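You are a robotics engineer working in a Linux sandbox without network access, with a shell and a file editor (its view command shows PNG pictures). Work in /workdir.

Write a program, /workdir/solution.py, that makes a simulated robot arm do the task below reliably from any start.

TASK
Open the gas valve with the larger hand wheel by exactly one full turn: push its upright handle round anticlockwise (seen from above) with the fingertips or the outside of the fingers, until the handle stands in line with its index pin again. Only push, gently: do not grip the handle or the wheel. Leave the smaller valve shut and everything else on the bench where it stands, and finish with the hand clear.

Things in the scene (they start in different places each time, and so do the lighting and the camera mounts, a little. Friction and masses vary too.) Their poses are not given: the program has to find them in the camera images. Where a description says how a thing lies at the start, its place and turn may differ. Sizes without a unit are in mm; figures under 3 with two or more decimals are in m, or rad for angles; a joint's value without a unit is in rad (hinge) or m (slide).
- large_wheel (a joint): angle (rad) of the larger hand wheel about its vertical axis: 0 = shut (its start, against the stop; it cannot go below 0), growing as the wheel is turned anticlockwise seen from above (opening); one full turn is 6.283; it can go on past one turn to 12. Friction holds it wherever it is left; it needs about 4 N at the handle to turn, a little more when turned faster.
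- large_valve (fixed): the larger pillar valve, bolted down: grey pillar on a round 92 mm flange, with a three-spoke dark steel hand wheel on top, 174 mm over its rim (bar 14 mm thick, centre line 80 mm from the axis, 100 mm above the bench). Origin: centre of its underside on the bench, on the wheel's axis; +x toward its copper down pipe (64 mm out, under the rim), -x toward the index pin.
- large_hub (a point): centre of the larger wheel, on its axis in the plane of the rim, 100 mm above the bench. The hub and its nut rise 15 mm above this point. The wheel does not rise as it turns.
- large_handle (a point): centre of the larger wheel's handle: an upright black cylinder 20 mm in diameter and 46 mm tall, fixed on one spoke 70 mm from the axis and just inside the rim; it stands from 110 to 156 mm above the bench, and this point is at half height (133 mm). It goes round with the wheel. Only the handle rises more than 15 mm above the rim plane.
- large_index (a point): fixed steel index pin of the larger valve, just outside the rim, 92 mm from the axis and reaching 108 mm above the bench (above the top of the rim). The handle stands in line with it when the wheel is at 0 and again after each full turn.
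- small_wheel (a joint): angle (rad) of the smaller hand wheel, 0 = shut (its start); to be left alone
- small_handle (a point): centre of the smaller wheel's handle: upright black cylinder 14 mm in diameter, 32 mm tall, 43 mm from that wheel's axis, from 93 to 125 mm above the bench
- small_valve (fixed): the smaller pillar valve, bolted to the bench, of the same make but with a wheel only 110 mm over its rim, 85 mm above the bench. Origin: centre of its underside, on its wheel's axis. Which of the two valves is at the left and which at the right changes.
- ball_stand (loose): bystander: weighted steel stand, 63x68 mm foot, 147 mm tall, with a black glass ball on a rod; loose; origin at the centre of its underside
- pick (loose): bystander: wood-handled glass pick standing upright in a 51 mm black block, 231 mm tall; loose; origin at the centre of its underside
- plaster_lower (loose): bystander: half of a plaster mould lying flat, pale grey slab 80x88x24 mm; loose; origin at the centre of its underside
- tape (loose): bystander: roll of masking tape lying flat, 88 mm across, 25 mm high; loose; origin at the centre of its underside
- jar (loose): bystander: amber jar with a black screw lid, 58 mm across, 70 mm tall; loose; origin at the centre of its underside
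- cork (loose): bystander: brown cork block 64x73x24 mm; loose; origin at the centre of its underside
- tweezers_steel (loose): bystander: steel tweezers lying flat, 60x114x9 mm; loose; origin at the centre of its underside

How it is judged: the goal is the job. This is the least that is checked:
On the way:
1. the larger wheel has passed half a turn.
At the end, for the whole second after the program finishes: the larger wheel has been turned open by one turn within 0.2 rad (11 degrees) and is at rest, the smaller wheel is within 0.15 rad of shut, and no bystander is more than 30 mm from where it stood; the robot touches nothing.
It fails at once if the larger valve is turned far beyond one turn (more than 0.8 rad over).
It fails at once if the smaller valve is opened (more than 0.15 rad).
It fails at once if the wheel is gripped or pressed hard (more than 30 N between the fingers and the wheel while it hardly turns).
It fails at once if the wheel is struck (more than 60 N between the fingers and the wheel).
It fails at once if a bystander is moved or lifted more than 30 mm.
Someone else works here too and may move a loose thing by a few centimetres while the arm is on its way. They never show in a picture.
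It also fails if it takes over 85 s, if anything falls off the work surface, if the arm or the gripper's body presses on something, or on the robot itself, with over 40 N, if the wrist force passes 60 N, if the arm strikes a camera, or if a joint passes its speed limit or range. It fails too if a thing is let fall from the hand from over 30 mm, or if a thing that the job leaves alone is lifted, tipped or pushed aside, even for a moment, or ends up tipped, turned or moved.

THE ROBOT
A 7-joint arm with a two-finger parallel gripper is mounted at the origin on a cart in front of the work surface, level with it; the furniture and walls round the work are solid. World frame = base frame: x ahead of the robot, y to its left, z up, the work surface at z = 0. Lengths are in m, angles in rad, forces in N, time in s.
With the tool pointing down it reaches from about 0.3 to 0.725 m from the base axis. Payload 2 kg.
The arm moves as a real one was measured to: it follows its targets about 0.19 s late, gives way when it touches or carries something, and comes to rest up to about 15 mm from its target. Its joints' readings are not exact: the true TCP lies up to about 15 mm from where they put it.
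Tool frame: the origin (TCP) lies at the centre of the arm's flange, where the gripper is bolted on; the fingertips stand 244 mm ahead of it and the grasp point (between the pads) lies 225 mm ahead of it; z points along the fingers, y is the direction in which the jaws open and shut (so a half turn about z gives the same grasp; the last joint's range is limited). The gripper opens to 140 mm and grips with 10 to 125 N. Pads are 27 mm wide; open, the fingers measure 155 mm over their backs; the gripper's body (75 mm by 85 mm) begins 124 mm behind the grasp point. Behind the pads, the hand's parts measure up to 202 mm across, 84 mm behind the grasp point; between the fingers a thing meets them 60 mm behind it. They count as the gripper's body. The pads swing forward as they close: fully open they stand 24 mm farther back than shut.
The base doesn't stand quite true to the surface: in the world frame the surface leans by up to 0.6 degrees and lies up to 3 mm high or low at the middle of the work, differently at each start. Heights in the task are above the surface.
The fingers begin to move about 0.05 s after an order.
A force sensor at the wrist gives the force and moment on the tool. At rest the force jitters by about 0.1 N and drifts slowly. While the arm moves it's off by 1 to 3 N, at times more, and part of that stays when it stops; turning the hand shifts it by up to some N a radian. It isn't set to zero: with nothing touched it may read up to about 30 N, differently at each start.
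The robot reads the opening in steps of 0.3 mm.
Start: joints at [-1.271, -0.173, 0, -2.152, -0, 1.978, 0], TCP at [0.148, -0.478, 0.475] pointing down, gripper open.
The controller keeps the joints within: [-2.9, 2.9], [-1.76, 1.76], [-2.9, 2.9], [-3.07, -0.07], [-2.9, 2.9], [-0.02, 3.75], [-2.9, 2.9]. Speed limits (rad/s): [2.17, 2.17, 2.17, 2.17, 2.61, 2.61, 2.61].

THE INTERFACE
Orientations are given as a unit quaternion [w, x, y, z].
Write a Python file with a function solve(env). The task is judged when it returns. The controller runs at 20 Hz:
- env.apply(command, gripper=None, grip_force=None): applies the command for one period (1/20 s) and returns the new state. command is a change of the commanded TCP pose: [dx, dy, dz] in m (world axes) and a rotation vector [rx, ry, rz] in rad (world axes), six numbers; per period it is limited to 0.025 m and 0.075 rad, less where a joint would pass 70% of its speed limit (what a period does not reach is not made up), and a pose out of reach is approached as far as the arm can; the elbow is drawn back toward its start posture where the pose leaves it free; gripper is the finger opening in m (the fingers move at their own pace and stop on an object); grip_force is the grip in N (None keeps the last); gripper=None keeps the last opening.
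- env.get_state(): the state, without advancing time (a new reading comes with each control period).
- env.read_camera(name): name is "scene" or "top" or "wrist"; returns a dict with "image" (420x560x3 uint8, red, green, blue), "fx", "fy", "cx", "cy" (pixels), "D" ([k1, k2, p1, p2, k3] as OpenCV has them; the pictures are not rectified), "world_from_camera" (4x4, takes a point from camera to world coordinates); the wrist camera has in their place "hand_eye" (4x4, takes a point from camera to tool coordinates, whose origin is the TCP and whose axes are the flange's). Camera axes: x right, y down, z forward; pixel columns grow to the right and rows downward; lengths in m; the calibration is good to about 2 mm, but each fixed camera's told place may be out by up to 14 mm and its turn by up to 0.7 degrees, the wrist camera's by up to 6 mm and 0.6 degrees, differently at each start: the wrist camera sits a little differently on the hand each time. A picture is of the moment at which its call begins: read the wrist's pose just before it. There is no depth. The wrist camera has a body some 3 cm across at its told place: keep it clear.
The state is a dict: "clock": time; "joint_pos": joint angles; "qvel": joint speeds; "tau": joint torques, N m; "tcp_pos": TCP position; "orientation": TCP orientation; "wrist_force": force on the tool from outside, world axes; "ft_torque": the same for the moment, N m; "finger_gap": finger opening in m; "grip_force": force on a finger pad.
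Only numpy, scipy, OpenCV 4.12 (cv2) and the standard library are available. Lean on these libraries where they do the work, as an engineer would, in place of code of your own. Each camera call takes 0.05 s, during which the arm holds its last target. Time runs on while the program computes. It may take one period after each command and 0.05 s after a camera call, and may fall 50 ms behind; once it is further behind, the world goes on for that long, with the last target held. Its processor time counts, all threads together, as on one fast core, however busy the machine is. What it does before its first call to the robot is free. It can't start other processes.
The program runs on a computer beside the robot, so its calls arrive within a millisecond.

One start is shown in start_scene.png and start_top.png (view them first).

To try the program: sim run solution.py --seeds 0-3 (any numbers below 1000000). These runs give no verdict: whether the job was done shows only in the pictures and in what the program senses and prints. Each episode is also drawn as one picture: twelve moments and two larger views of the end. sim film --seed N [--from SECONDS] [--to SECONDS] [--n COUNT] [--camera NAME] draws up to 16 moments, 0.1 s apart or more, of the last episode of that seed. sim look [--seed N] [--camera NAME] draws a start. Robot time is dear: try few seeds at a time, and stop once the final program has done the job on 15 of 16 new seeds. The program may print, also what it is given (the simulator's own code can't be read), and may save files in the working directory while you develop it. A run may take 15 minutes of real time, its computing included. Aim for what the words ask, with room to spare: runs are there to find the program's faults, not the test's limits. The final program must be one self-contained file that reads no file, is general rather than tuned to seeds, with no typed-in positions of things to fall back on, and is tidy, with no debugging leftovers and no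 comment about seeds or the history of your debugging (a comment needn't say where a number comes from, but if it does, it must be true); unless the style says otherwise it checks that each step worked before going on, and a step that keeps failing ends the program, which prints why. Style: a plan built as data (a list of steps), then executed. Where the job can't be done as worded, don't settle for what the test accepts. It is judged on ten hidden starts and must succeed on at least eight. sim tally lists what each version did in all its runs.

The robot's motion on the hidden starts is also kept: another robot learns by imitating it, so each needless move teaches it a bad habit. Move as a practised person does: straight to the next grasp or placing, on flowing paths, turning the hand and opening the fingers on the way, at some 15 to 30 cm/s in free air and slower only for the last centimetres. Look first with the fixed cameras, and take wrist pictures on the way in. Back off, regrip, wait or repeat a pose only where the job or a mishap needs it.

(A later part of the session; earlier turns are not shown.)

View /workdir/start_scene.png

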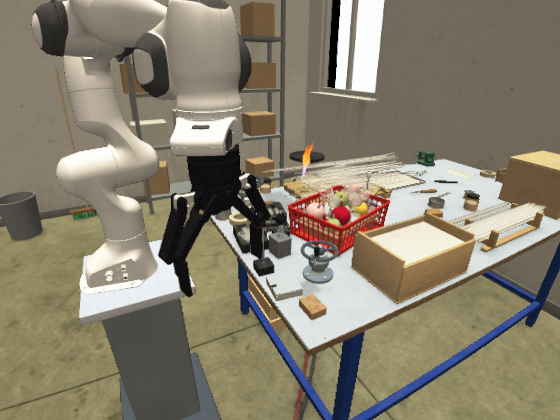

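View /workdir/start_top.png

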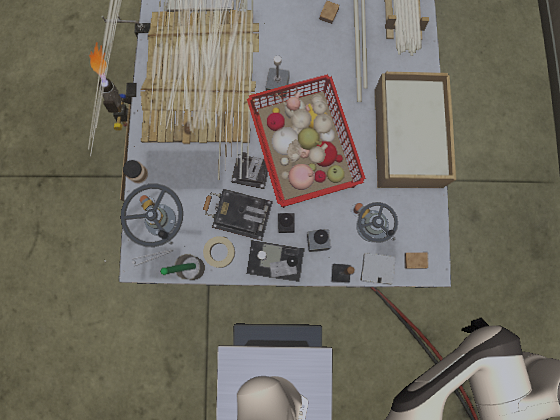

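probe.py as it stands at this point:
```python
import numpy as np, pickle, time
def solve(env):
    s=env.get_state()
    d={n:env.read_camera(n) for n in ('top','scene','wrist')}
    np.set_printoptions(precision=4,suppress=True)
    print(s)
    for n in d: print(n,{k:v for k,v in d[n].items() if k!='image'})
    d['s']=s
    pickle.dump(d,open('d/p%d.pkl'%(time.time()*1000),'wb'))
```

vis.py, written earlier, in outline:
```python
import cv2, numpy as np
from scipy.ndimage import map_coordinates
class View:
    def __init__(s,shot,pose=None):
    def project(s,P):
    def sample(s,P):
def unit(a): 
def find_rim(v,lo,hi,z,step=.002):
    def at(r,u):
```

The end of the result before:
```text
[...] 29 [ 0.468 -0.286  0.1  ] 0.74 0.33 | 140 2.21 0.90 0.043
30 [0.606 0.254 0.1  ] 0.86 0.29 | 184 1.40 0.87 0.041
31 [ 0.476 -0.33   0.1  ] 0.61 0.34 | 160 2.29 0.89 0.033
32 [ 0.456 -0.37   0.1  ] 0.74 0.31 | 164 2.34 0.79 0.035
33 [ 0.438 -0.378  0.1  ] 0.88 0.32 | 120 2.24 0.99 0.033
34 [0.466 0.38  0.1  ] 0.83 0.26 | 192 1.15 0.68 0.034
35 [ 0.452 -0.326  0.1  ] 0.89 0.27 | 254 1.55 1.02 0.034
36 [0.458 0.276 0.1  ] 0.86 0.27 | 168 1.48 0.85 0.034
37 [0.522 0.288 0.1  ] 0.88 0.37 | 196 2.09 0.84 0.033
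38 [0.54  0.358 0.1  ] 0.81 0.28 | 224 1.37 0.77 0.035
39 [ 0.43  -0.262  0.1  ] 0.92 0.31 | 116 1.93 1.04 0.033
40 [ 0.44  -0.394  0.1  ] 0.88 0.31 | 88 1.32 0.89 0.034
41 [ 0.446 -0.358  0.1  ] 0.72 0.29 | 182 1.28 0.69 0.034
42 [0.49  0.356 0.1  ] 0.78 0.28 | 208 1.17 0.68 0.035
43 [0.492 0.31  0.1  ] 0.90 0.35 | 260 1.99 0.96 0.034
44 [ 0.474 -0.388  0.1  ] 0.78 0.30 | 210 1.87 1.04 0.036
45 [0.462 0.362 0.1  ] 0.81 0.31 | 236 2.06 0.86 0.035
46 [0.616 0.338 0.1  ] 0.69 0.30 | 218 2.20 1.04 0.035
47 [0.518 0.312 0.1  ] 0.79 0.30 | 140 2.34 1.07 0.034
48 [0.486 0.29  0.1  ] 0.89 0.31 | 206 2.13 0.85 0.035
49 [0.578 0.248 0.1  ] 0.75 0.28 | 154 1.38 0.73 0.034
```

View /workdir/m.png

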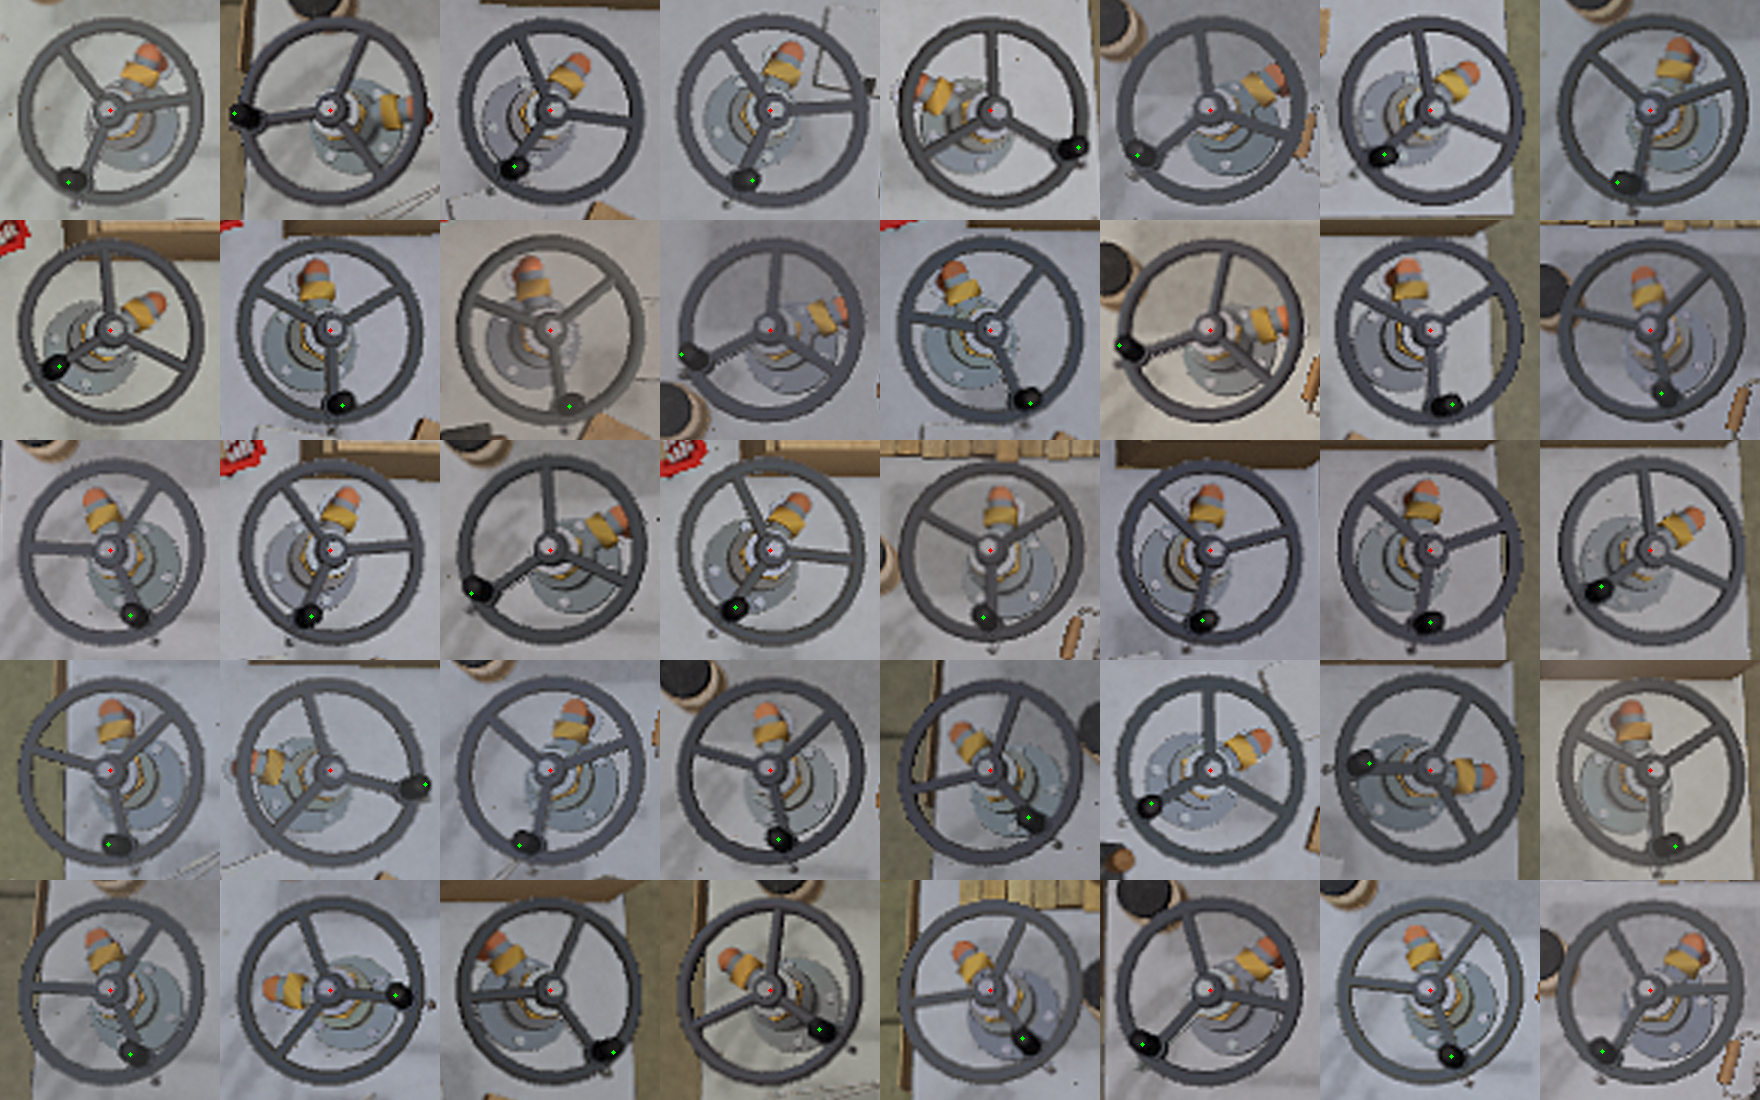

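```bash
cd /workdir; cat vis.py > probe.py; cat >> probe.py <<'E'
import pickle
from scipy.spatial.transform import Rotation as Rot
def down(y): return Rot.from_euler('z',y)*Rot.from_euler('x',np.pi)
def solve(env):
    s=env.get_state(); top=env.read_camera('top'); v=View(top)
    hub,_,_=find_rim(v,(.25,-.55),(.75,.55),.1);a0=find_handle(v,hub)[0]
    print(hub,a0)
    L=dict(top=top,log=[],pics=[],hub=hub,a0=a0)
    C=dict(p=s['tcp_pos'].copy(),R=Rot.from_quat(s['orientation'],scalar_first=True))
    def pic(n='wrist'):
        s=env.get_state();L['pics'].append((n,s,env.read_camera(n)))
    def go(tip,yaw,g=0):
        p=tip+[0,0,.244];R=down(yaw)
        s=env.apply(np.r_[p-C['p'],(R*C['R'].inv()).as_rotvec()],gripper=g,grip_force=20);C.update(p=p,R=R)
        L['log'].append((tip.copy(),yaw,s))
    pic()
    t0=s['tcp_pos']-[0,0,.244];y0=-1.271;y1=np.pi/2
    t1=hub+.07*unit(a0-.5)+[0,0,.19]
    for k in range(1,71):
        u=k/70;u=u*u*(3-2*u);p=t0+(t1-t0)*u;p[2]=t0[2]+(t1[2]-t0[2])*min(1,3*u)
        go(p,y0+(y1-y0)*u)
        if k%10==0: pic()
        if k==30: pic('scene')
    for k in range(20): go(t1,y1)
    pic();pic('scene');pic('top')
    for k in range(1,161):
        go(hub+.07*unit(a0-.5+k/160*2*np.pi)+[0,0,.19],y1)
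        if k%40==0:pic()
    for z in (.12,.08):
        t2=np.r_[t1[:2],.1+z]
        for k in range(1,21): go(t1+(t2-t1)*k/20,y1)
        t1=t2
        for k in range(10): go(t1,y1)
        pic();pic('scene')
    pickle.dump(L,open('d/fly.pkl','wb'))
E
sim run probe.py --seeds 1
cat > t3.py <<'E'
import pickle,cv2,numpy as np
from scipy.spatial.transform import Rotation as Rot
L=pickle.load(open('d/fly.pkl','rb'))
ims=[p[2]['image'][...,::-1] for p in L['pics']]
while len(ims)%4: ims.append(ims[0]*0)
cv2.imwrite('m.png',np.vstack([np.hstack(ims[i:i+4]) for i in range(0,len(ims),4)]))
np.set_printoptions(precision=1,suppress=True,linewidth=200)
for tip,yaw,s in L['log'][::5]:
    R=Rot.from_quat(s['orientation'],scalar_first=True).as_matrix()
    print('%.2f'%s['clock'],tip*1e3,(s['tcp_pos']+R[:,2]*.244-tip)*1e3,R[:2,2]*244,'%.3f'%(np.arctan2(R[1,0],R[0,0])-yaw),s['wrist_force'],'%.4f'%s['finger_gap'])
E
python3 t3.py
```

View /workdir/m.png

```text
seed 1: ran (17.85 s)
  peaks (forces smoothed over 0.04 s; joint_speed as a share of its limit): {'wrist_N': 1.04, 'joint_speed': 0.36}
  printed:
    [ 0.444 -0.32   0.1  ] 3.385938748868999
seed 1 drawn, picture: /workdir/pics/film_3_1.png
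1 run
0.15 [ 147.9 -477.6  232. ] [-0.  -0.5 -0.1] [ 0.1 -0.4] -0.002 [  2.1 -13.3  -6. ] 0.1400
0.40 [ 152.5 -474.1  235.5] [-3.7 -3.8 -3.6] [ 0.  -0.5] -0.053 [  2.2 -13.4  -5.8] 0.0803
0.70 [ 162.9 -466.1  243.4] [-5.  -9.2 -9.9] [ 0.1 -1.3] -0.088 [  2.6 -13.2  -7.3] 0.0051
0.95 [ 178.1 -454.4  255. ] [ -9.3 -14.9 -14.7] [ 0.3 -2.5] -0.154 [  2.3 -12.7  -6.4] 0.0000
1.25 [ 197.1 -439.8  269.5] [ -8.4 -14.1 -13.6] [-0.  -2.8] -0.149 [  3.2 -12.   -5.7] 0.0000
1.50 [ 218.9 -423.1  286.2] [-14.  -18.  -17.3] [-0.1 -3.1] -0.215 [  2.5 -12.4  -6.4] 0.0000
1.85 [ 242.5 -405.   290. ] [ -6.1 -13.6  -3.5] [-0.  -4.1] -0.141 [ 4.3 -9.9 -3.4] 0.0000
2.10 [ 266.9 -386.2  290. ] [-15.  -21.8  -2.7] [-0.1 -3.9] -0.235 [  2.4 -10.8  -6.3] 0.0000
2.40 [ 291.1 -367.7  290. ] [ -8.4 -19.   -2.8] [-0.3 -3.8] -0.185 [  3.6 -10.7  -4.4] 0.0000
2.65 [ 314.1 -350.   290. ] [-11.9 -21.4  -2.7] [-0.2 -3.9] -0.225 [ 2.5 -9.6 -4.9] 0.0000
2.95 [ 334.9 -334.1  290. ] [ -7.5 -15.4  -2.7] [-0.1 -4.1] -0.160 [ 0.2 -9.7 -5.7] 0.0000
3.20 [ 352.5 -320.5  290. ] [-10.8 -14.9  -2.7] [ 0.  -4.1] -0.175 [ 2.4 -9.5 -7.3] 0.0000
3.50 [ 365.9 -310.3  290. ] [-8.  -7.9 -2.7] [ 0.2 -4.1] -0.106 [ 0.4 -8.8 -6.8] 0.0000
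3.75 [ 374.1 -304.   290. ] [-7.8 -6.2 -2.5] [ 0.4 -4.2] -0.087 [ 1.8 -9.1 -6.4] 0.0000
4.05 [ 376.3 -302.3  290. ] [-2.6 -2.3 -2.8] [ 0.4 -4. ] -0.025 [ 0.2 -8.8 -6.1] 0.0000
4.30 [ 376.3 -302.3  290. ] [-1.6 -1.9 -2.9] [ 0.4 -3.9] -0.012 [ 0.  -9.4 -6.3] 0.0000
4.55 [ 376.3 -302.3  290. ] [-1.4 -1.8 -2.8] [ 0.4 -4. ] -0.011 [ 0.1 -9.4 -6.3] 0.0000
4.80 [ 376.3 -302.3  290. ] [-1.1 -1.5 -2.8] [ 0.4 -4. ] -0.010 [ 0.1 -9.2 -6.1] 0.0000
5.20 [ 375.6 -305.   290. ] [-0.3  1.4 -2.8] [ 0.5 -3.8] -0.009 [ 0.1 -9.4 -6.1] 0.0000
5.45 [ 374.  -318.6  290. ] [ 0.3 10.7 -2.3] [ 1.  -3.5] -0.010 [ 0.3 -9.5 -6.2] 0.0000
5.70 [ 375.1 -332.3  290. ] [-1.4 12.5 -2.2] [ 1.9 -2.6] -0.010 [-0.3 -9.8 -6.5] 0.0000
5.95 [ 378.8 -345.5  290. ] [-2.1 13.8 -2.4] [ 2.5 -2.1] -0.010 [-0.8 -9.2 -6.5] 0.0000
6.20 [ 385.  -357.7  290. ] [-3.2 13.5 -2.4] [ 3.  -2.2] -0.009 [-0.5 -8.8 -5.7] 0.0000
6.45 [ 393.5 -368.5  290. ] [-4.3 12.  -2.4] [ 3.5 -2.6] -0.009 [ 0.6 -9.5 -6.5] 0.0000
6.70 [ 404.  -377.4  290. ] [-4.9 10.  -2.5] [ 4.  -3.3] -0.009 [ -1.  -10.9  -5.5] 0.0000
6.95 [ 415.9 -384.1  290. ] [-6.9  7.5 -2.5] [ 3.9 -3.4] -0.009 [-0.6 -9.1 -5.8] 0.0000
7.25 [ 429.  -388.4  290. ] [-7.5  2.4 -2.4] [ 3.7 -3.4] -0.006 [ 0.  -9.9 -6.2] 0.0000
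7.50 [ 442.6 -390.   290. ] [-10.6   0.6  -2.6] [ 3.5 -3.2] 0.001 [-0.2 -9.8 -5.2] 0.0000
7.75 [ 456.3 -388.9  290. ] [-11.4  -1.7  -2.3] [ 3.6 -3.1] 0.012 [ -0.2 -10.8  -4.9] 0.0000
8.00 [ 469.5 -385.2  290. ] [-10.5  -3.4  -2.4] [ 3.7 -2.8] 0.015 [-0.1 -9.3 -5.3] 0.0000
8.25 [ 481.7 -379.   290. ] [-9.1 -5.  -2.5] [ 3.9 -2.4] 0.015 [-0.7 -9.3 -6.2] 0.0000
8.50 [ 492.5 -370.5  290. ] [-7.5 -6.6 -2.5] [ 4. -2.] 0.015 [ 0.4 -9.7 -6.1] 0.0000
8.75 [ 501.4 -360.   290. ] [-5.4 -7.9 -2.5] [ 4.2 -1.6] 0.015 [ 0.6 -9.6 -6. ] 0.0000
9.00 [ 508.1 -348.1  290. ] [-3.1 -9.  -2.5] [ 4.3 -1.2] 0.015 [ 0.  -9.9 -6.5] 0.0000
9.30 [ 512.4 -335.   290. ] [ 1.7 -8.3 -2.5] [ 4.3 -0.8] 0.015 [ 0.6 -8.6 -5.9] 0.0000
9.55 [ 514.  -321.4  290. ] [  5.4 -13.   -2.6] [ 4.2 -0.5] 0.014 [ 0.4 -9.1 -5.6] 0.0000
9.80 [ 512.9 -307.7  290. ] [ 11.6 -15.6  -2.8] [ 3.8 -0. ] 0.014 [  0.  -10.4  -4.7] 0.0000
10.05 [ 509.2 -294.5  290. ] [ 13.9 -15.2  -2.6] [2.6 0.6] 0.015 [ 1.5 -9.3 -5.1] 0.0000
10.30 [ 503.  -282.3  290. ] [ 14.  -14.   -1.8] [1.1 1. ] 0.015 [  1.6 -10.4  -5.9] 0.0000
10.55 [ 494.5 -271.5  290. ] [ 13.5 -12.4  -1.3] [-0.7  1.5] 0.015 [  0.3 -10.3  -6.6] 0.0000
10.80 [ 484.  -262.6  290. ] [ 12.8 -10.5  -1. ] [-2.6  1.8] 0.015 [-0.3 -8.8 -6.1] 0.0000
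11.05 [ 472.1 -255.9  290. ] [12.1 -8.3 -0.6] [-4.3  2.1] 0.015 [-0.4 -9.5 -5.2] 0.0000
11.35 [ 459.  -251.6  290. ] [ 9.9 -4.7 -0.3] [-5.1  1.8] 0.015 [ 0.6 -8.5 -6.1] 0.0000
11.60 [ 445.4 -250.   290. ] [12.2 -3.3 -0.3] [-5.3  1.5] 0.010 [-0.4 -9.3 -6.1] 0.0000
11.85 [ 431.7 -251.1  290. ] [12.5 -1.1 -0.5] [-5.6  1.6] -0.001 [ -0.3 -10.   -5. ] 0.0000
12.10 [ 418.5 -254.8  290. ] [12.4  2.1 -0.2] [-5.4  1.9] -0.009 [ 1.2 -8.9 -7. ] 0.0000
12.35 [ 406.3 -261.   290. ] [12.   5.6 -0.2] [-5.   2.5] -0.010 [ 0.9 -9.9 -6.3] 0.0000
12.60 [ 395.5 -269.5  290. ] [11.4  8.7 -0.2] [-4.4  3.3] -0.010 [ 0.1 -8.9 -5.3] 0.0000
12.85 [ 386.6 -280.   290. ] [10.1 10.9 -0.2] [-3.7  4.1] -0.011 [ 0.6 -9.2 -5.9] 0.0000
13.10 [ 379.9 -291.9  290. ] [ 8.7 12.9 -0.3] [-3.   4.7] -0.012 [-0.  -8.9 -5.8] 0.0000
13.40 [ 376.3 -302.3  286.5] [ 4.3 10.5  3.4] [-1.7  5. ] -0.012 [  0.2 -10.2  -5.9] 0.0000
13.65 [ 376.3 -302.3  269. ] [ 2.7  5.5 15.8] [-0.4  4.2] -0.013 [ 1.  -9.7 -6. ] 0.0000
13.90 [ 376.3 -302.3  251.5] [ 2.5  5.9 15.5] [-0.4  4.2] -0.012 [ 0.5 -9.6 -6. ] 0.0000
14.15 [ 376.3 -302.3  234. ] [ 2.2  5.7 14.9] [-0.6  4.2] -0.012 [ 1.2 -9.6 -5.5] 0.0000
14.40 [ 376.3 -302.3  220. ] [ 1.8  5.2 11.6] [-0.6  4.1] -0.013 [ 0.1 -9.4 -5.3] 0.0000
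14.65 [ 376.3 -302.3  220. ] [0.7 5.8 0.9] [-1.5  4.4] -0.012 [ 0.4 -9.7 -6.2] 0.0000
15.00 [ 376.3 -302.3  218. ] [0.7 5.4 2.9] [-1.6  4.2] -0.012 [ 0.4 -9.5 -5.9] 0.0000
15.25 [ 376.3 -302.3  208. ] [ 1.1  4.9 10.4] [-1.   3.6] -0.012 [ 0.2 -9.4 -6.2] 0.0000
15.50 [ 376.3 -302.3  198. ] [ 0.8  4.9 10.3] [-1.1  3.4] -0.012 [ 0.6 -9.7 -6.2] 0.0000
15.75 [ 376.3 -302.3  188. ] [0.7 4.7 9.8] [-1.3  3.3] -0.012 [-0.1 -8.8 -6.9] 0.0000
16.00 [ 376.3 -302.3  180. ] [0.6 4.6 7.9] [-1.4  3.2] -0.012 [  0.3 -10.4  -5.7] 0.0000
16.25 [ 376.3 -302.3  180. ] [0.1 4.8 1.8] [-1.9  3.4] -0.012 [ 0.  -9.6 -6.2] 0.0000
```

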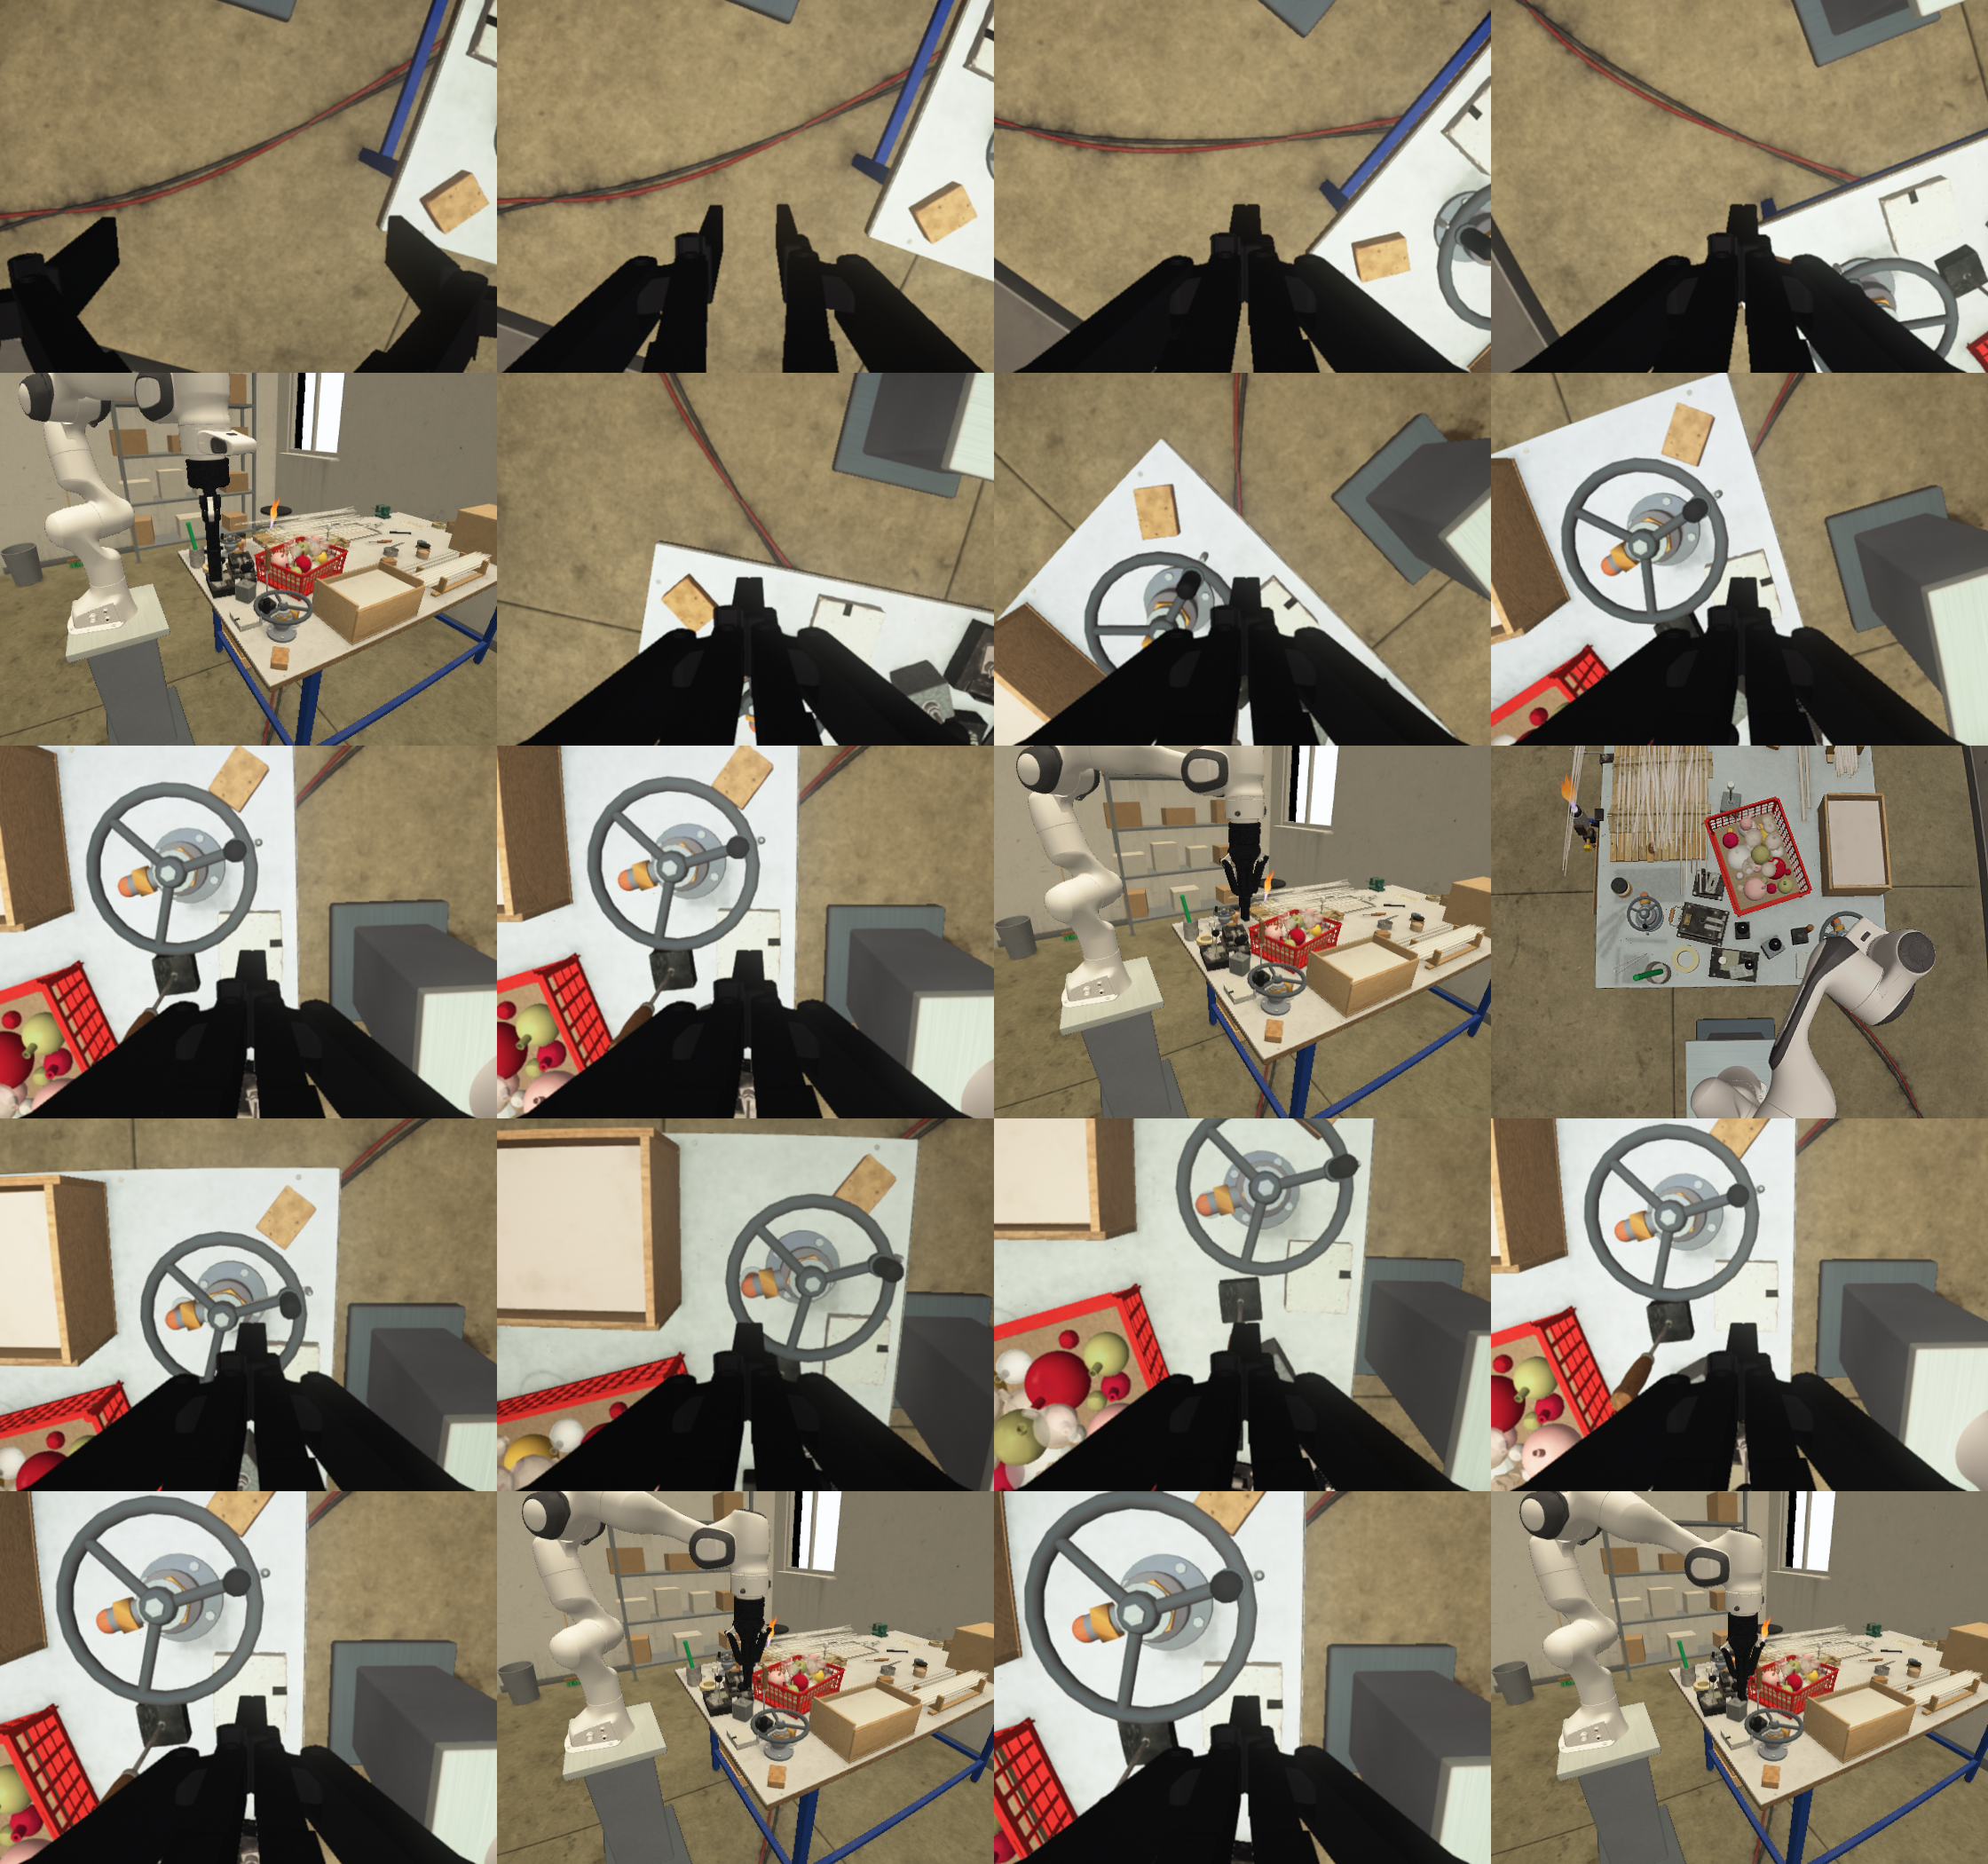

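```bash
cd /workdir; cat > t4.py <<'E'
from vis import *
import pickle
from scipy.spatial.transform import Rotation as Rot
L=pickle.load(open('d/fly.pkl','rb'));P=L['pics']
def pose(s):
    T=np.eye(4);T[:3,:3]=Rot.from_quat(s['orientation'],scalar_first=True).as_matrix();T[:3,3]=s['tcp_pos'];return T
out=[]
for i,ax in((10,1),(4,0),(17,1)):
    n,s,c=P[i];v=View(c);T=pose(s)
    Z,Y=np.meshgrid(np.arange(0,.28,.0004),np.arange(-.1,.1,.0004),indexing='ij')
    Q=np.stack([Y*(ax==0),Y*(ax==1),Z],-1)@T[:3,:3].T+T[:3,3]
    im=cv2.remap(c['image'][...,::-1].copy(),v.project(Q).astype(np.float32),None,cv2.INTER_CUBIC)
    im=(255*(im/255)**.6).astype(np.uint8)
    im[::50,::3]=(0,0,255);im[::3,::50]=(0,0,255);out.append(im)
w=cv2.resize(P[2][2]['image'][200:320,220:340,::-1],(700,700),interpolation=cv2.INTER_NEAREST)
cv2.imwrite('m.png',np.hstack(out+[(255*(w/255)**.6).astype(np.uint8)]))
v=View(P[2][2],P[2][2]['hand_eye'])
print(v.project(np.array([[-.0135,y,.244] for y in(-.0075,0,.0075)])))
print(P[2][2]['image'][226:240,266:296,1])
E
python3 t4.py
```

View /workdir/m.png

```text
[[307.23746225 223.42384912]
 [292.44207491 223.42681643]
 [277.64548678 223.42659266]]
[[152 151 147 143 140 140 141 142 140 139 139 139 139 137 137 138 138 139
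  141 143 144 146 147 147 147 149 152 155 154 153]
 [151 151 149 146 143 142 142 142 141 139 138 136 137 135 136 135 136 138
  142 143 144 146 149 150 151 151 153 156 157 155]
 [150 151 149 148 144 140 139 140 140 138 135 133 133 131 131 131 133 138
  141 141 139 142 145 147 149 150 152 154 153 152]
 [150 150 148 146 137 119 113 115 115 114 112 110 109 108 107 108 115 132
  137 130 116 116 119 121 122 124 125 128 127 124]
 [151 149 146 135 110  68  54  55  56  55  54  53  53  53  52  53  70 107
  123 102  66  55  57  59  60  59  60  61  62  60]
 [150 147 139 110  64  30  24  25  24  25  25  26  26  25  25  26  35  65
   87  61  32  27  27  26  28  27  27  28  28  27]
 [150 148 131  73  30  24  26  25  25  25  26  26  26  26  26  26  27  33
   43  33  27  27  28  29  28  28  28  28  29  28]
 [150 147 130  62  24  25  25  26  26  25  26  27  26  27  26  27  26  26
   27  26  28  28  28  28  29  28  29  30  29  28]
 [151 150 132  63  23  24  25  26  26  26  27  26  27  26  27  27  27  27
   27  26  28  27  29  28  28  29  29  28  28  29]
 [153 152 135  65  23  24  25  25  24  25  26  26  26  25  26  26  27  26
   27  27  27  27  27  28  27  28  28  28  29  29]
 [153 153 134  64  25  25  25  25  26  24  26  26  25  26  26  26  26  27
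   27  26  26  27  27  28  27  28  27  28  28  28]
 [153 147 114  54  22  23  25  24  25  25  25  26  26  26  25  25  26  26
   27  26  27  26  27  27  27  28  28  27  27  28]
 [151 137  77  31  22  23  24  24  25  24  25  25  26  25  26  26  26  25
   25  27  26  26  27  26  27  27  28  27  28  27]
 [149 134  64  22  22  23  24  24  25  24  25  25  24  26  25  25  24  25
   26  25  26  26  26  26  27  27  27  26  28  27]]
```

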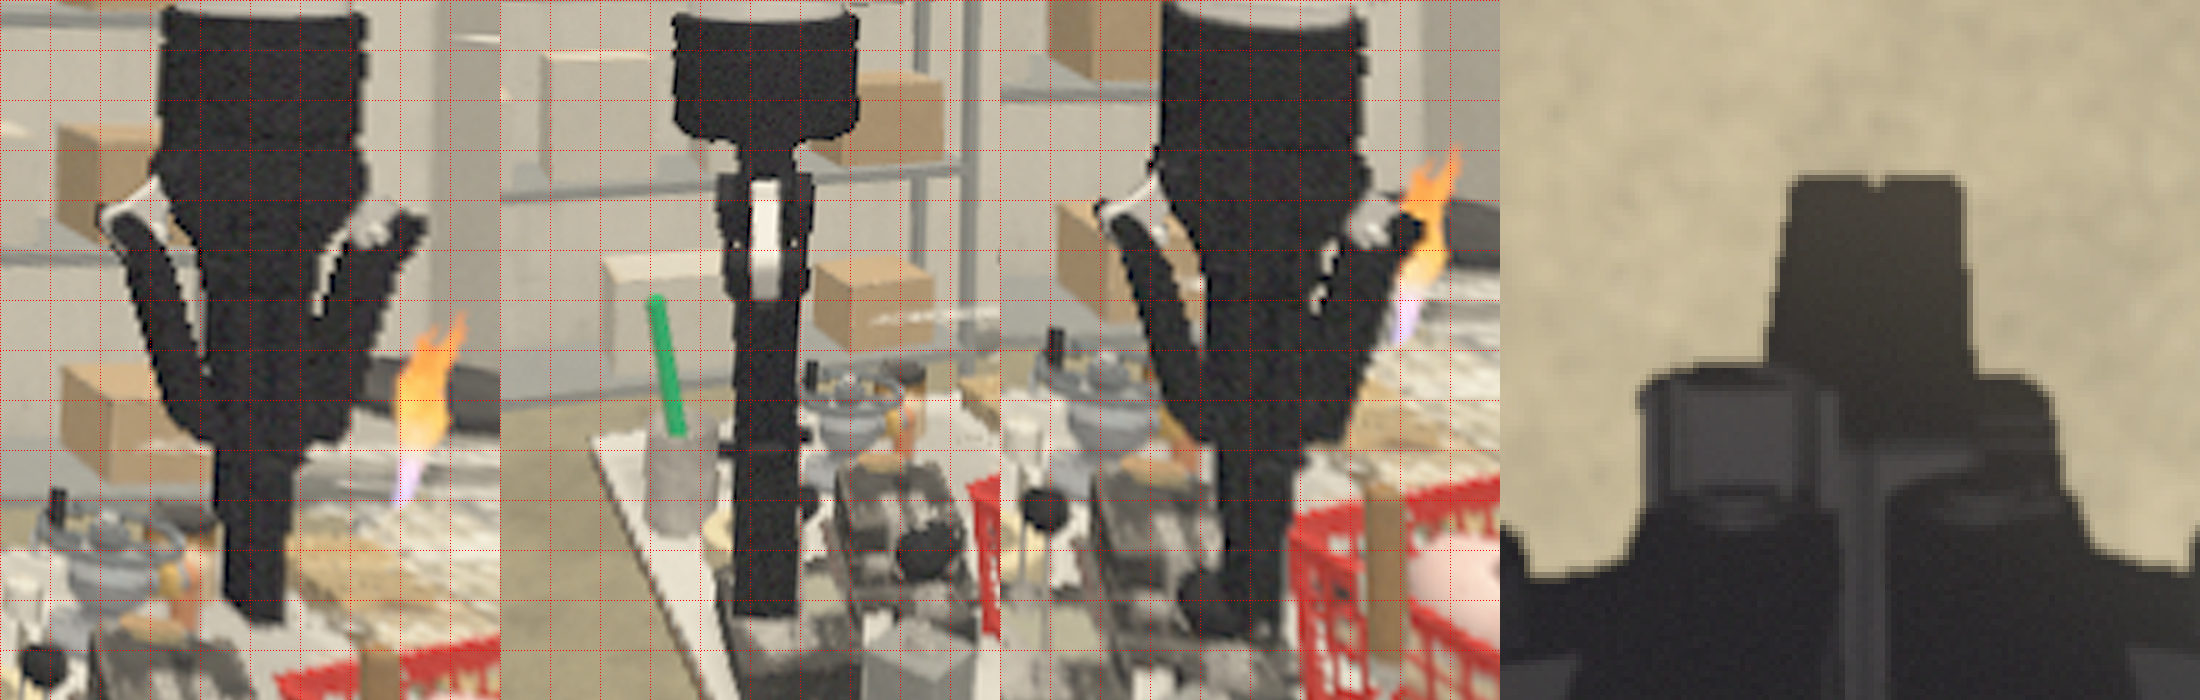

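```bash
cd /workdir; time (for s in $(seq 50 199); do p=$(sim look --seed $s --camera top | sed 's/picture: //'); mv $p looks/$s.png; done)
cat > t5.py <<'E'
import pickle,glob,cv2,numpy as np
L=pickle.load(open('d/fly.pkl','rb'));P=L['pics']
a=cv2.resize(L['top']['image'][20:300,70:350,::-1],None,fx=3,fy=3,interpolation=cv2.INTER_CUBIC)
b=cv2.resize(P[10][2]['image'][130:270,190:330,::-1],None,fx=6,fy=6,interpolation=cv2.INTER_CUBIC)
cv2.imwrite('m.png',np.hstack([a,b]))
E
python3 t5.py
```

View /workdir/m.png

```text

real	9m51.052s
user	0m5.904s
sys	0m1.531s
```

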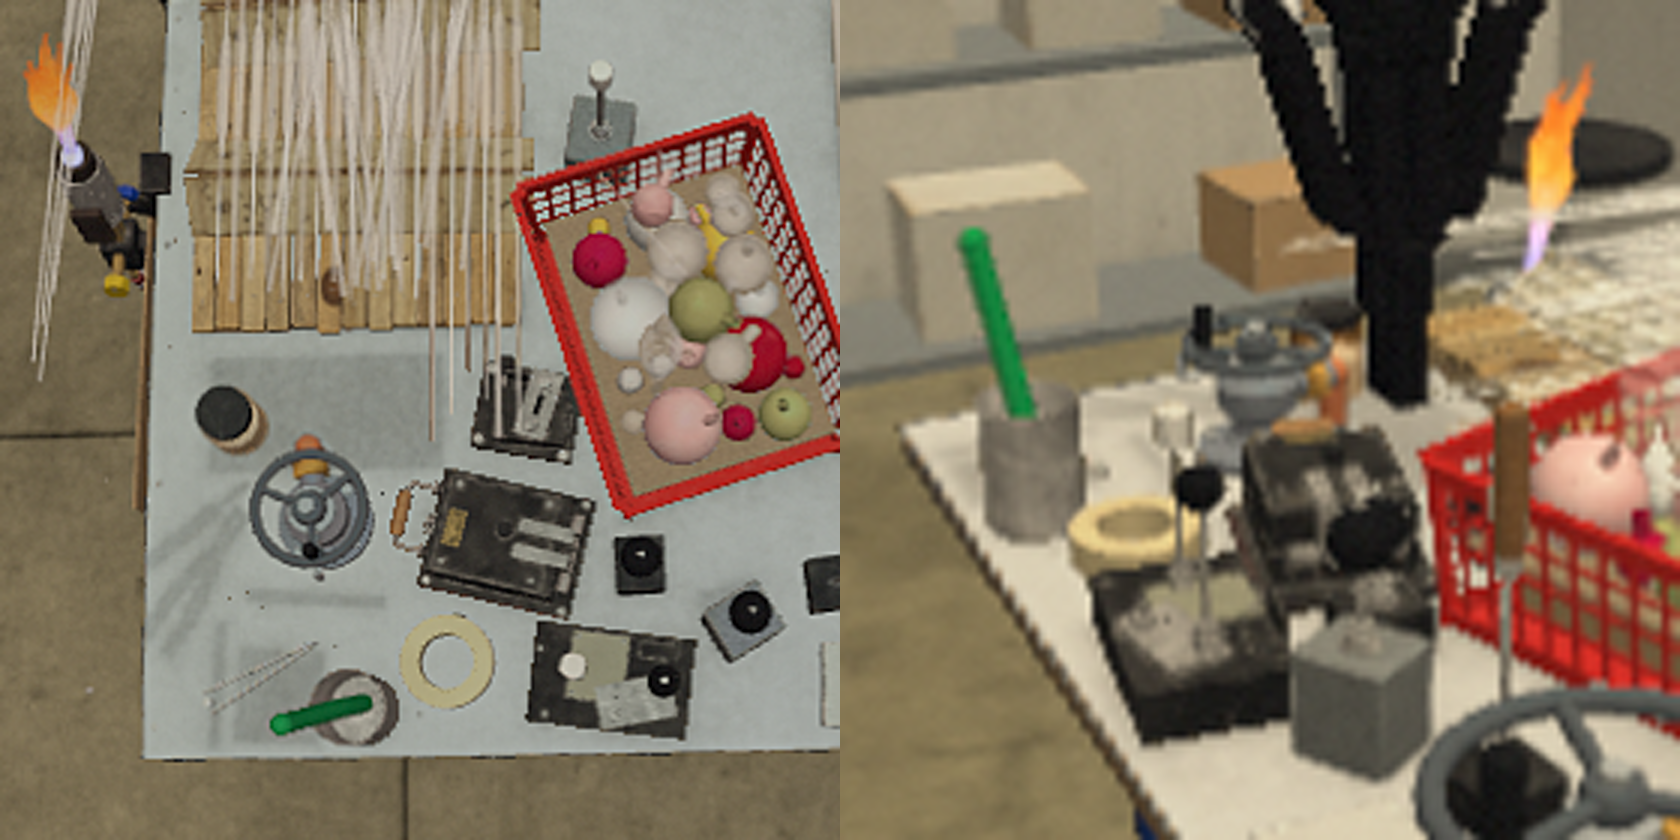

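```bash
cd /workdir; cat > t6.py <<'E'
from vis import *
import pickle
from scipy.optimize import least_squares
L=pickle.load(open('d/fly.pkl','rb'));vt=View(L['top']);vs=View(L['pics'][10][2])
for n,a,b in(('pen',(281,723),(973,240)),('torch',(72,155),(1533,265))):
    a=np.array(a)/3+[70,20];b=(np.array(b)-[840,0])/6+[190,130]
    r=least_squares(lambda p:np.r_[vt.project(p)-a,vs.project(p)-b],[.4,0,.2]);print(n,r.x,r.fun)
d=L['top'];res=[];ims={}
X,Y=np.meshgrid(np.arange(.25,.62,.002),np.arange(-.48,.48,.002),indexing='ij')
def plane(v,im,z): return cv2.remap(im,v.project(np.stack([X,Y,X*0+z],-1)).astype(np.float32),None,cv2.INTER_LINEAR)
def disc(r):
    i,j=np.mgrid[-22:23,-22:23];return (np.hypot(i,j)*.002<=r).astype(np.float32)
for s in range(10,200):
    d['image']=cv2.imread(f'looks/{s}.png')[...,::-1].copy();v=View(d)
    h,a,b=find_rim(v,(.25,-.55),(.75,.55),.1);an,c,e=find_handle(v,h)
    im=d['image'].astype(np.float32)+10
    brown=np.log(im[...,0]/im[...,2]);green=np.log(im[...,1]/im[...,0])
    G=cv2.GaussianBlur(plane(v,green,.21),(0,0),2);pp=np.stack([X[G>.6],Y[G>.6]],1);pen=pp[pp[:,1].argmax()]-[0,.006]
    g=plane(v,v.grey,.025);k1=disc(.024);k2=disc(.044)-disc(.036)
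    blk=cv2.filter2D(g,-1,k2/k2.sum()-k1/k1.sum())
    br=cv2.GaussianBlur(plane(v,brown,.22),(0,0),2)-cv2.GaussianBlur(plane(v,brown,.22),(0,0),8)
    sc=np.clip(blk,0,1)*np.clip(br,0,1);k=np.unravel_index(sc.argmax(),sc.shape);pk=np.array([X[k],Y[k]])
    dp=pk-h[:2];dn=pen-h[:2]
    res.append([s,*h[:2],a,b,np.degrees(an),c-e,*pk,sc.max(),np.hypot(*dp),np.degrees(np.arctan2(dp[1],dp[0]))%360,np.hypot(*dn),np.degrees(np.arctan2(dn[1],dn[0]))%360])
r=np.array(res);np.set_printoptions(precision=3,suppress=True,linewidth=200)
print(r.min(0),r.max(0),sep='\n');print(r[r[:,10].argsort()[:25]]);print(r[r[:,12].argsort()[:10]]);print(r[r[:,6].argsort()[:5]]);print(r[r[:,3].argsort()[:5]]);np.save('d/stats',r)
E
python3 t6.py
```

```text
pen [0.34568722 0.28671373 0.18928755] [ 0.45704647 -1.96375352 -3.20812905  0.20042364]
torch [ 9.22480981e-01  5.53602572e-01 -4.60094077e-04] [ 0.92644583 -2.10731976 -4.16768988  0.85572146]
[10.     0.348 -0.436  0.498  0.251 82.     0.115  0.312 -0.262  0.103  0.118 50.711  0.135 91.902]
[199.      0.622   0.388   0.917   0.397 264.      1.555   0.618   0.044   0.611   0.57  266.055   0.703 219.289]
[[ 55.      0.44   -0.228   0.868   0.3   132.      1.343   0.338  -0.168   0.533   0.118 149.534   0.53  102.2  ]
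 [132.      0.434  -0.212   0.863   0.38  226.      0.827   0.342  -0.132   0.573   0.122 138.991   0.513  99.646]
 [ 78.      0.408  -0.236   0.897   0.351 238.      0.924   0.336  -0.136   0.528   0.123 125.754   0.526 100.071]
 [ 94.      0.392  -0.272   0.896   0.35   94.      0.91    0.35   -0.156   0.526   0.123 109.904   0.538  94.905]
 [ 61.      0.386  -0.27    0.832   0.306 198.      0.934   0.358  -0.146   0.528   0.127 102.724   0.535  95.796]
 [118.      0.4    -0.228   0.875   0.348 128.      1.176   0.45   -0.11    0.524   0.128  67.036   0.517  98.224]
 [ 88.      0.422  -0.224   0.874   0.345 222.      0.979   0.326  -0.138   0.524   0.129 138.145   0.514 101.222]
 [142.      0.426  -0.238   0.885   0.348 246.      0.556   0.326  -0.156   0.384   0.129 140.648   0.548 100.941]
 [ 39.      0.43   -0.262   0.917   0.306 116.      0.891   0.35   -0.16    0.523   0.13  128.108   0.532 100.17 ]
 [158.      0.348  -0.254   0.768   0.286 202.      0.722   0.324  -0.124   0.3     0.132 100.46    0.542  91.902]
 [162.      0.438  -0.35    0.791   0.329 200.      0.842   0.484  -0.226   0.463   0.132  69.647   0.624 100.338]
 [ 64.      0.408  -0.246   0.87    0.322 178.      0.98    0.316  -0.15    0.535   0.133 133.781   0.517 100.919]
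 [101.      0.354  -0.28    0.734   0.338 166.      0.912   0.336  -0.144   0.536   0.137  97.539   0.564  92.234]
 [ 27.      0.492  -0.268   0.63    0.347 154.      1.317   0.498  -0.126   0.543   0.142  87.58    0.576 104.278]
 [ 53.      0.438  -0.286   0.914   0.371 244.      0.93    0.36   -0.16    0.543   0.148 121.759   0.557 100.342]
 [ 13.      0.43   -0.28    0.874   0.299 154.      0.501   0.386  -0.136   0.362   0.151 106.991   0.555  99.327]
 [ 59.      0.42   -0.252   0.847   0.29  186.      1.029   0.334  -0.128   0.465   0.151 124.743   0.55  101.106]
 [ 19.      0.468  -0.29    0.756   0.285 176.      1.265   0.376  -0.158   0.496   0.161 124.875   0.58  104.372]
 [ 12.      0.446  -0.31    0.819   0.296 138.      1.349   0.372  -0.164   0.544   0.164 116.878   0.604 100.305]
 [113.      0.46   -0.28    0.757   0.31  126.      0.573   0.348  -0.158   0.4     0.166 132.553   0.568 101.587]
 [106.      0.428  -0.264   0.881   0.341 214.      0.766   0.332  -0.126   0.468   0.168 124.824   0.575 100.412]
 [ 51.      0.46   -0.26    0.875   0.345 246.      0.788   0.348  -0.134   0.529   0.169 131.634   0.572 101.703]
 [148.      0.378  -0.274   0.773   0.299 248.      0.988   0.486  -0.142   0.552   0.171  50.711   0.537  93.842]
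 [ 82.      0.46   -0.268   0.699   0.35  242.      0.896   0.34   -0.146   0.523   0.171 134.526   0.562 102.949]
 [ 87.      0.464  -0.27    0.867   0.319 170.      1.074   0.354  -0.134   0.568   0.175 128.967   0.577 103.024]]
[[141.      0.448   0.318   0.886   0.363 140.      0.792   0.324  -0.114   0.483   0.449 253.985   0.135 188.489]
 [ 36.      0.458   0.276   0.858   0.272 168.      0.627   0.344  -0.166   0.282   0.456 255.538   0.139 185.793]
 [ 10.      0.472   0.326   0.854   0.278 162.      0.574   0.36   -0.124   0.359   0.464 256.024   0.148 195.732]
 [ 96.      0.468   0.372   0.683   0.292 206.      0.72    0.356  -0.16    0.356   0.544 258.111   0.15  216.87 ]
 [125.      0.492   0.294   0.796   0.297 150.      0.57    0.36   -0.162   0.293   0.475 253.856   0.151 192.2  ]
 [165.      0.494   0.348   0.872   0.272 260.      0.308   0.352  -0.19    0.287   0.556 255.215   0.162 205.615]
 [111.      0.45    0.346   0.873   0.302 210.      1.148   0.344  -0.14    0.551   0.497 257.696   0.163 210.964]
 [198.      0.508   0.314   0.851   0.284 202.      1.308   0.358  -0.118   0.552   0.457 250.852   0.166 192.529]
 [189.      0.502   0.272   0.853   0.309 172.      1.16    0.384  -0.174   0.535   0.461 255.181   0.167 184.821]
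 [ 43.      0.492   0.31    0.896   0.352 260.      1.04    0.346  -0.168   0.588   0.5   253.015   0.167 193.87 ]]
[[173.      0.432  -0.392   0.661   0.274 148.      0.115   0.342  -0.152   0.261   0.256 110.556   0.676  99.713]
 [ 25.      0.596   0.28    0.838   0.311 198.      0.203   0.358  -0.134   0.305   0.478 240.106   0.252 179.091]
 [169.      0.544   0.322   0.834   0.281 244.      0.298   0.374  -0.162   0.521   0.513 250.647   0.211 192.057]
 [134.      0.504   0.282   0.876   0.351 118.      0.303   0.334  -0.174   0.259   0.487 249.554   0.195 185.301]
 [165.      0.494   0.348   0.872   0.272 260.      0.308   0.352  -0.19    0.287   0.556 255.215   0.162 205.615]]
[[185.      0.512   0.362   0.498   0.289 156.      0.576   0.34   -0.142   0.375   0.533 251.157   0.208 206.811]
 [177.      0.464  -0.372   0.565   0.281 194.      1.243   0.618   0.044   0.178   0.444  69.686   0.664 101.649]
 [ 71.      0.486  -0.41    0.576   0.277 194.      0.479   0.618  -0.12    0.103   0.319  65.526   0.695 101.278]
 [ 68.      0.546   0.342   0.598   0.333 210.      0.491   0.322  -0.138   0.356   0.53  244.983   0.238 194.621]
 [ 69.      0.576   0.374   0.604   0.279 206.      0.563   0.462  -0.176   0.342   0.562 258.29    0.272 199.767]]
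```

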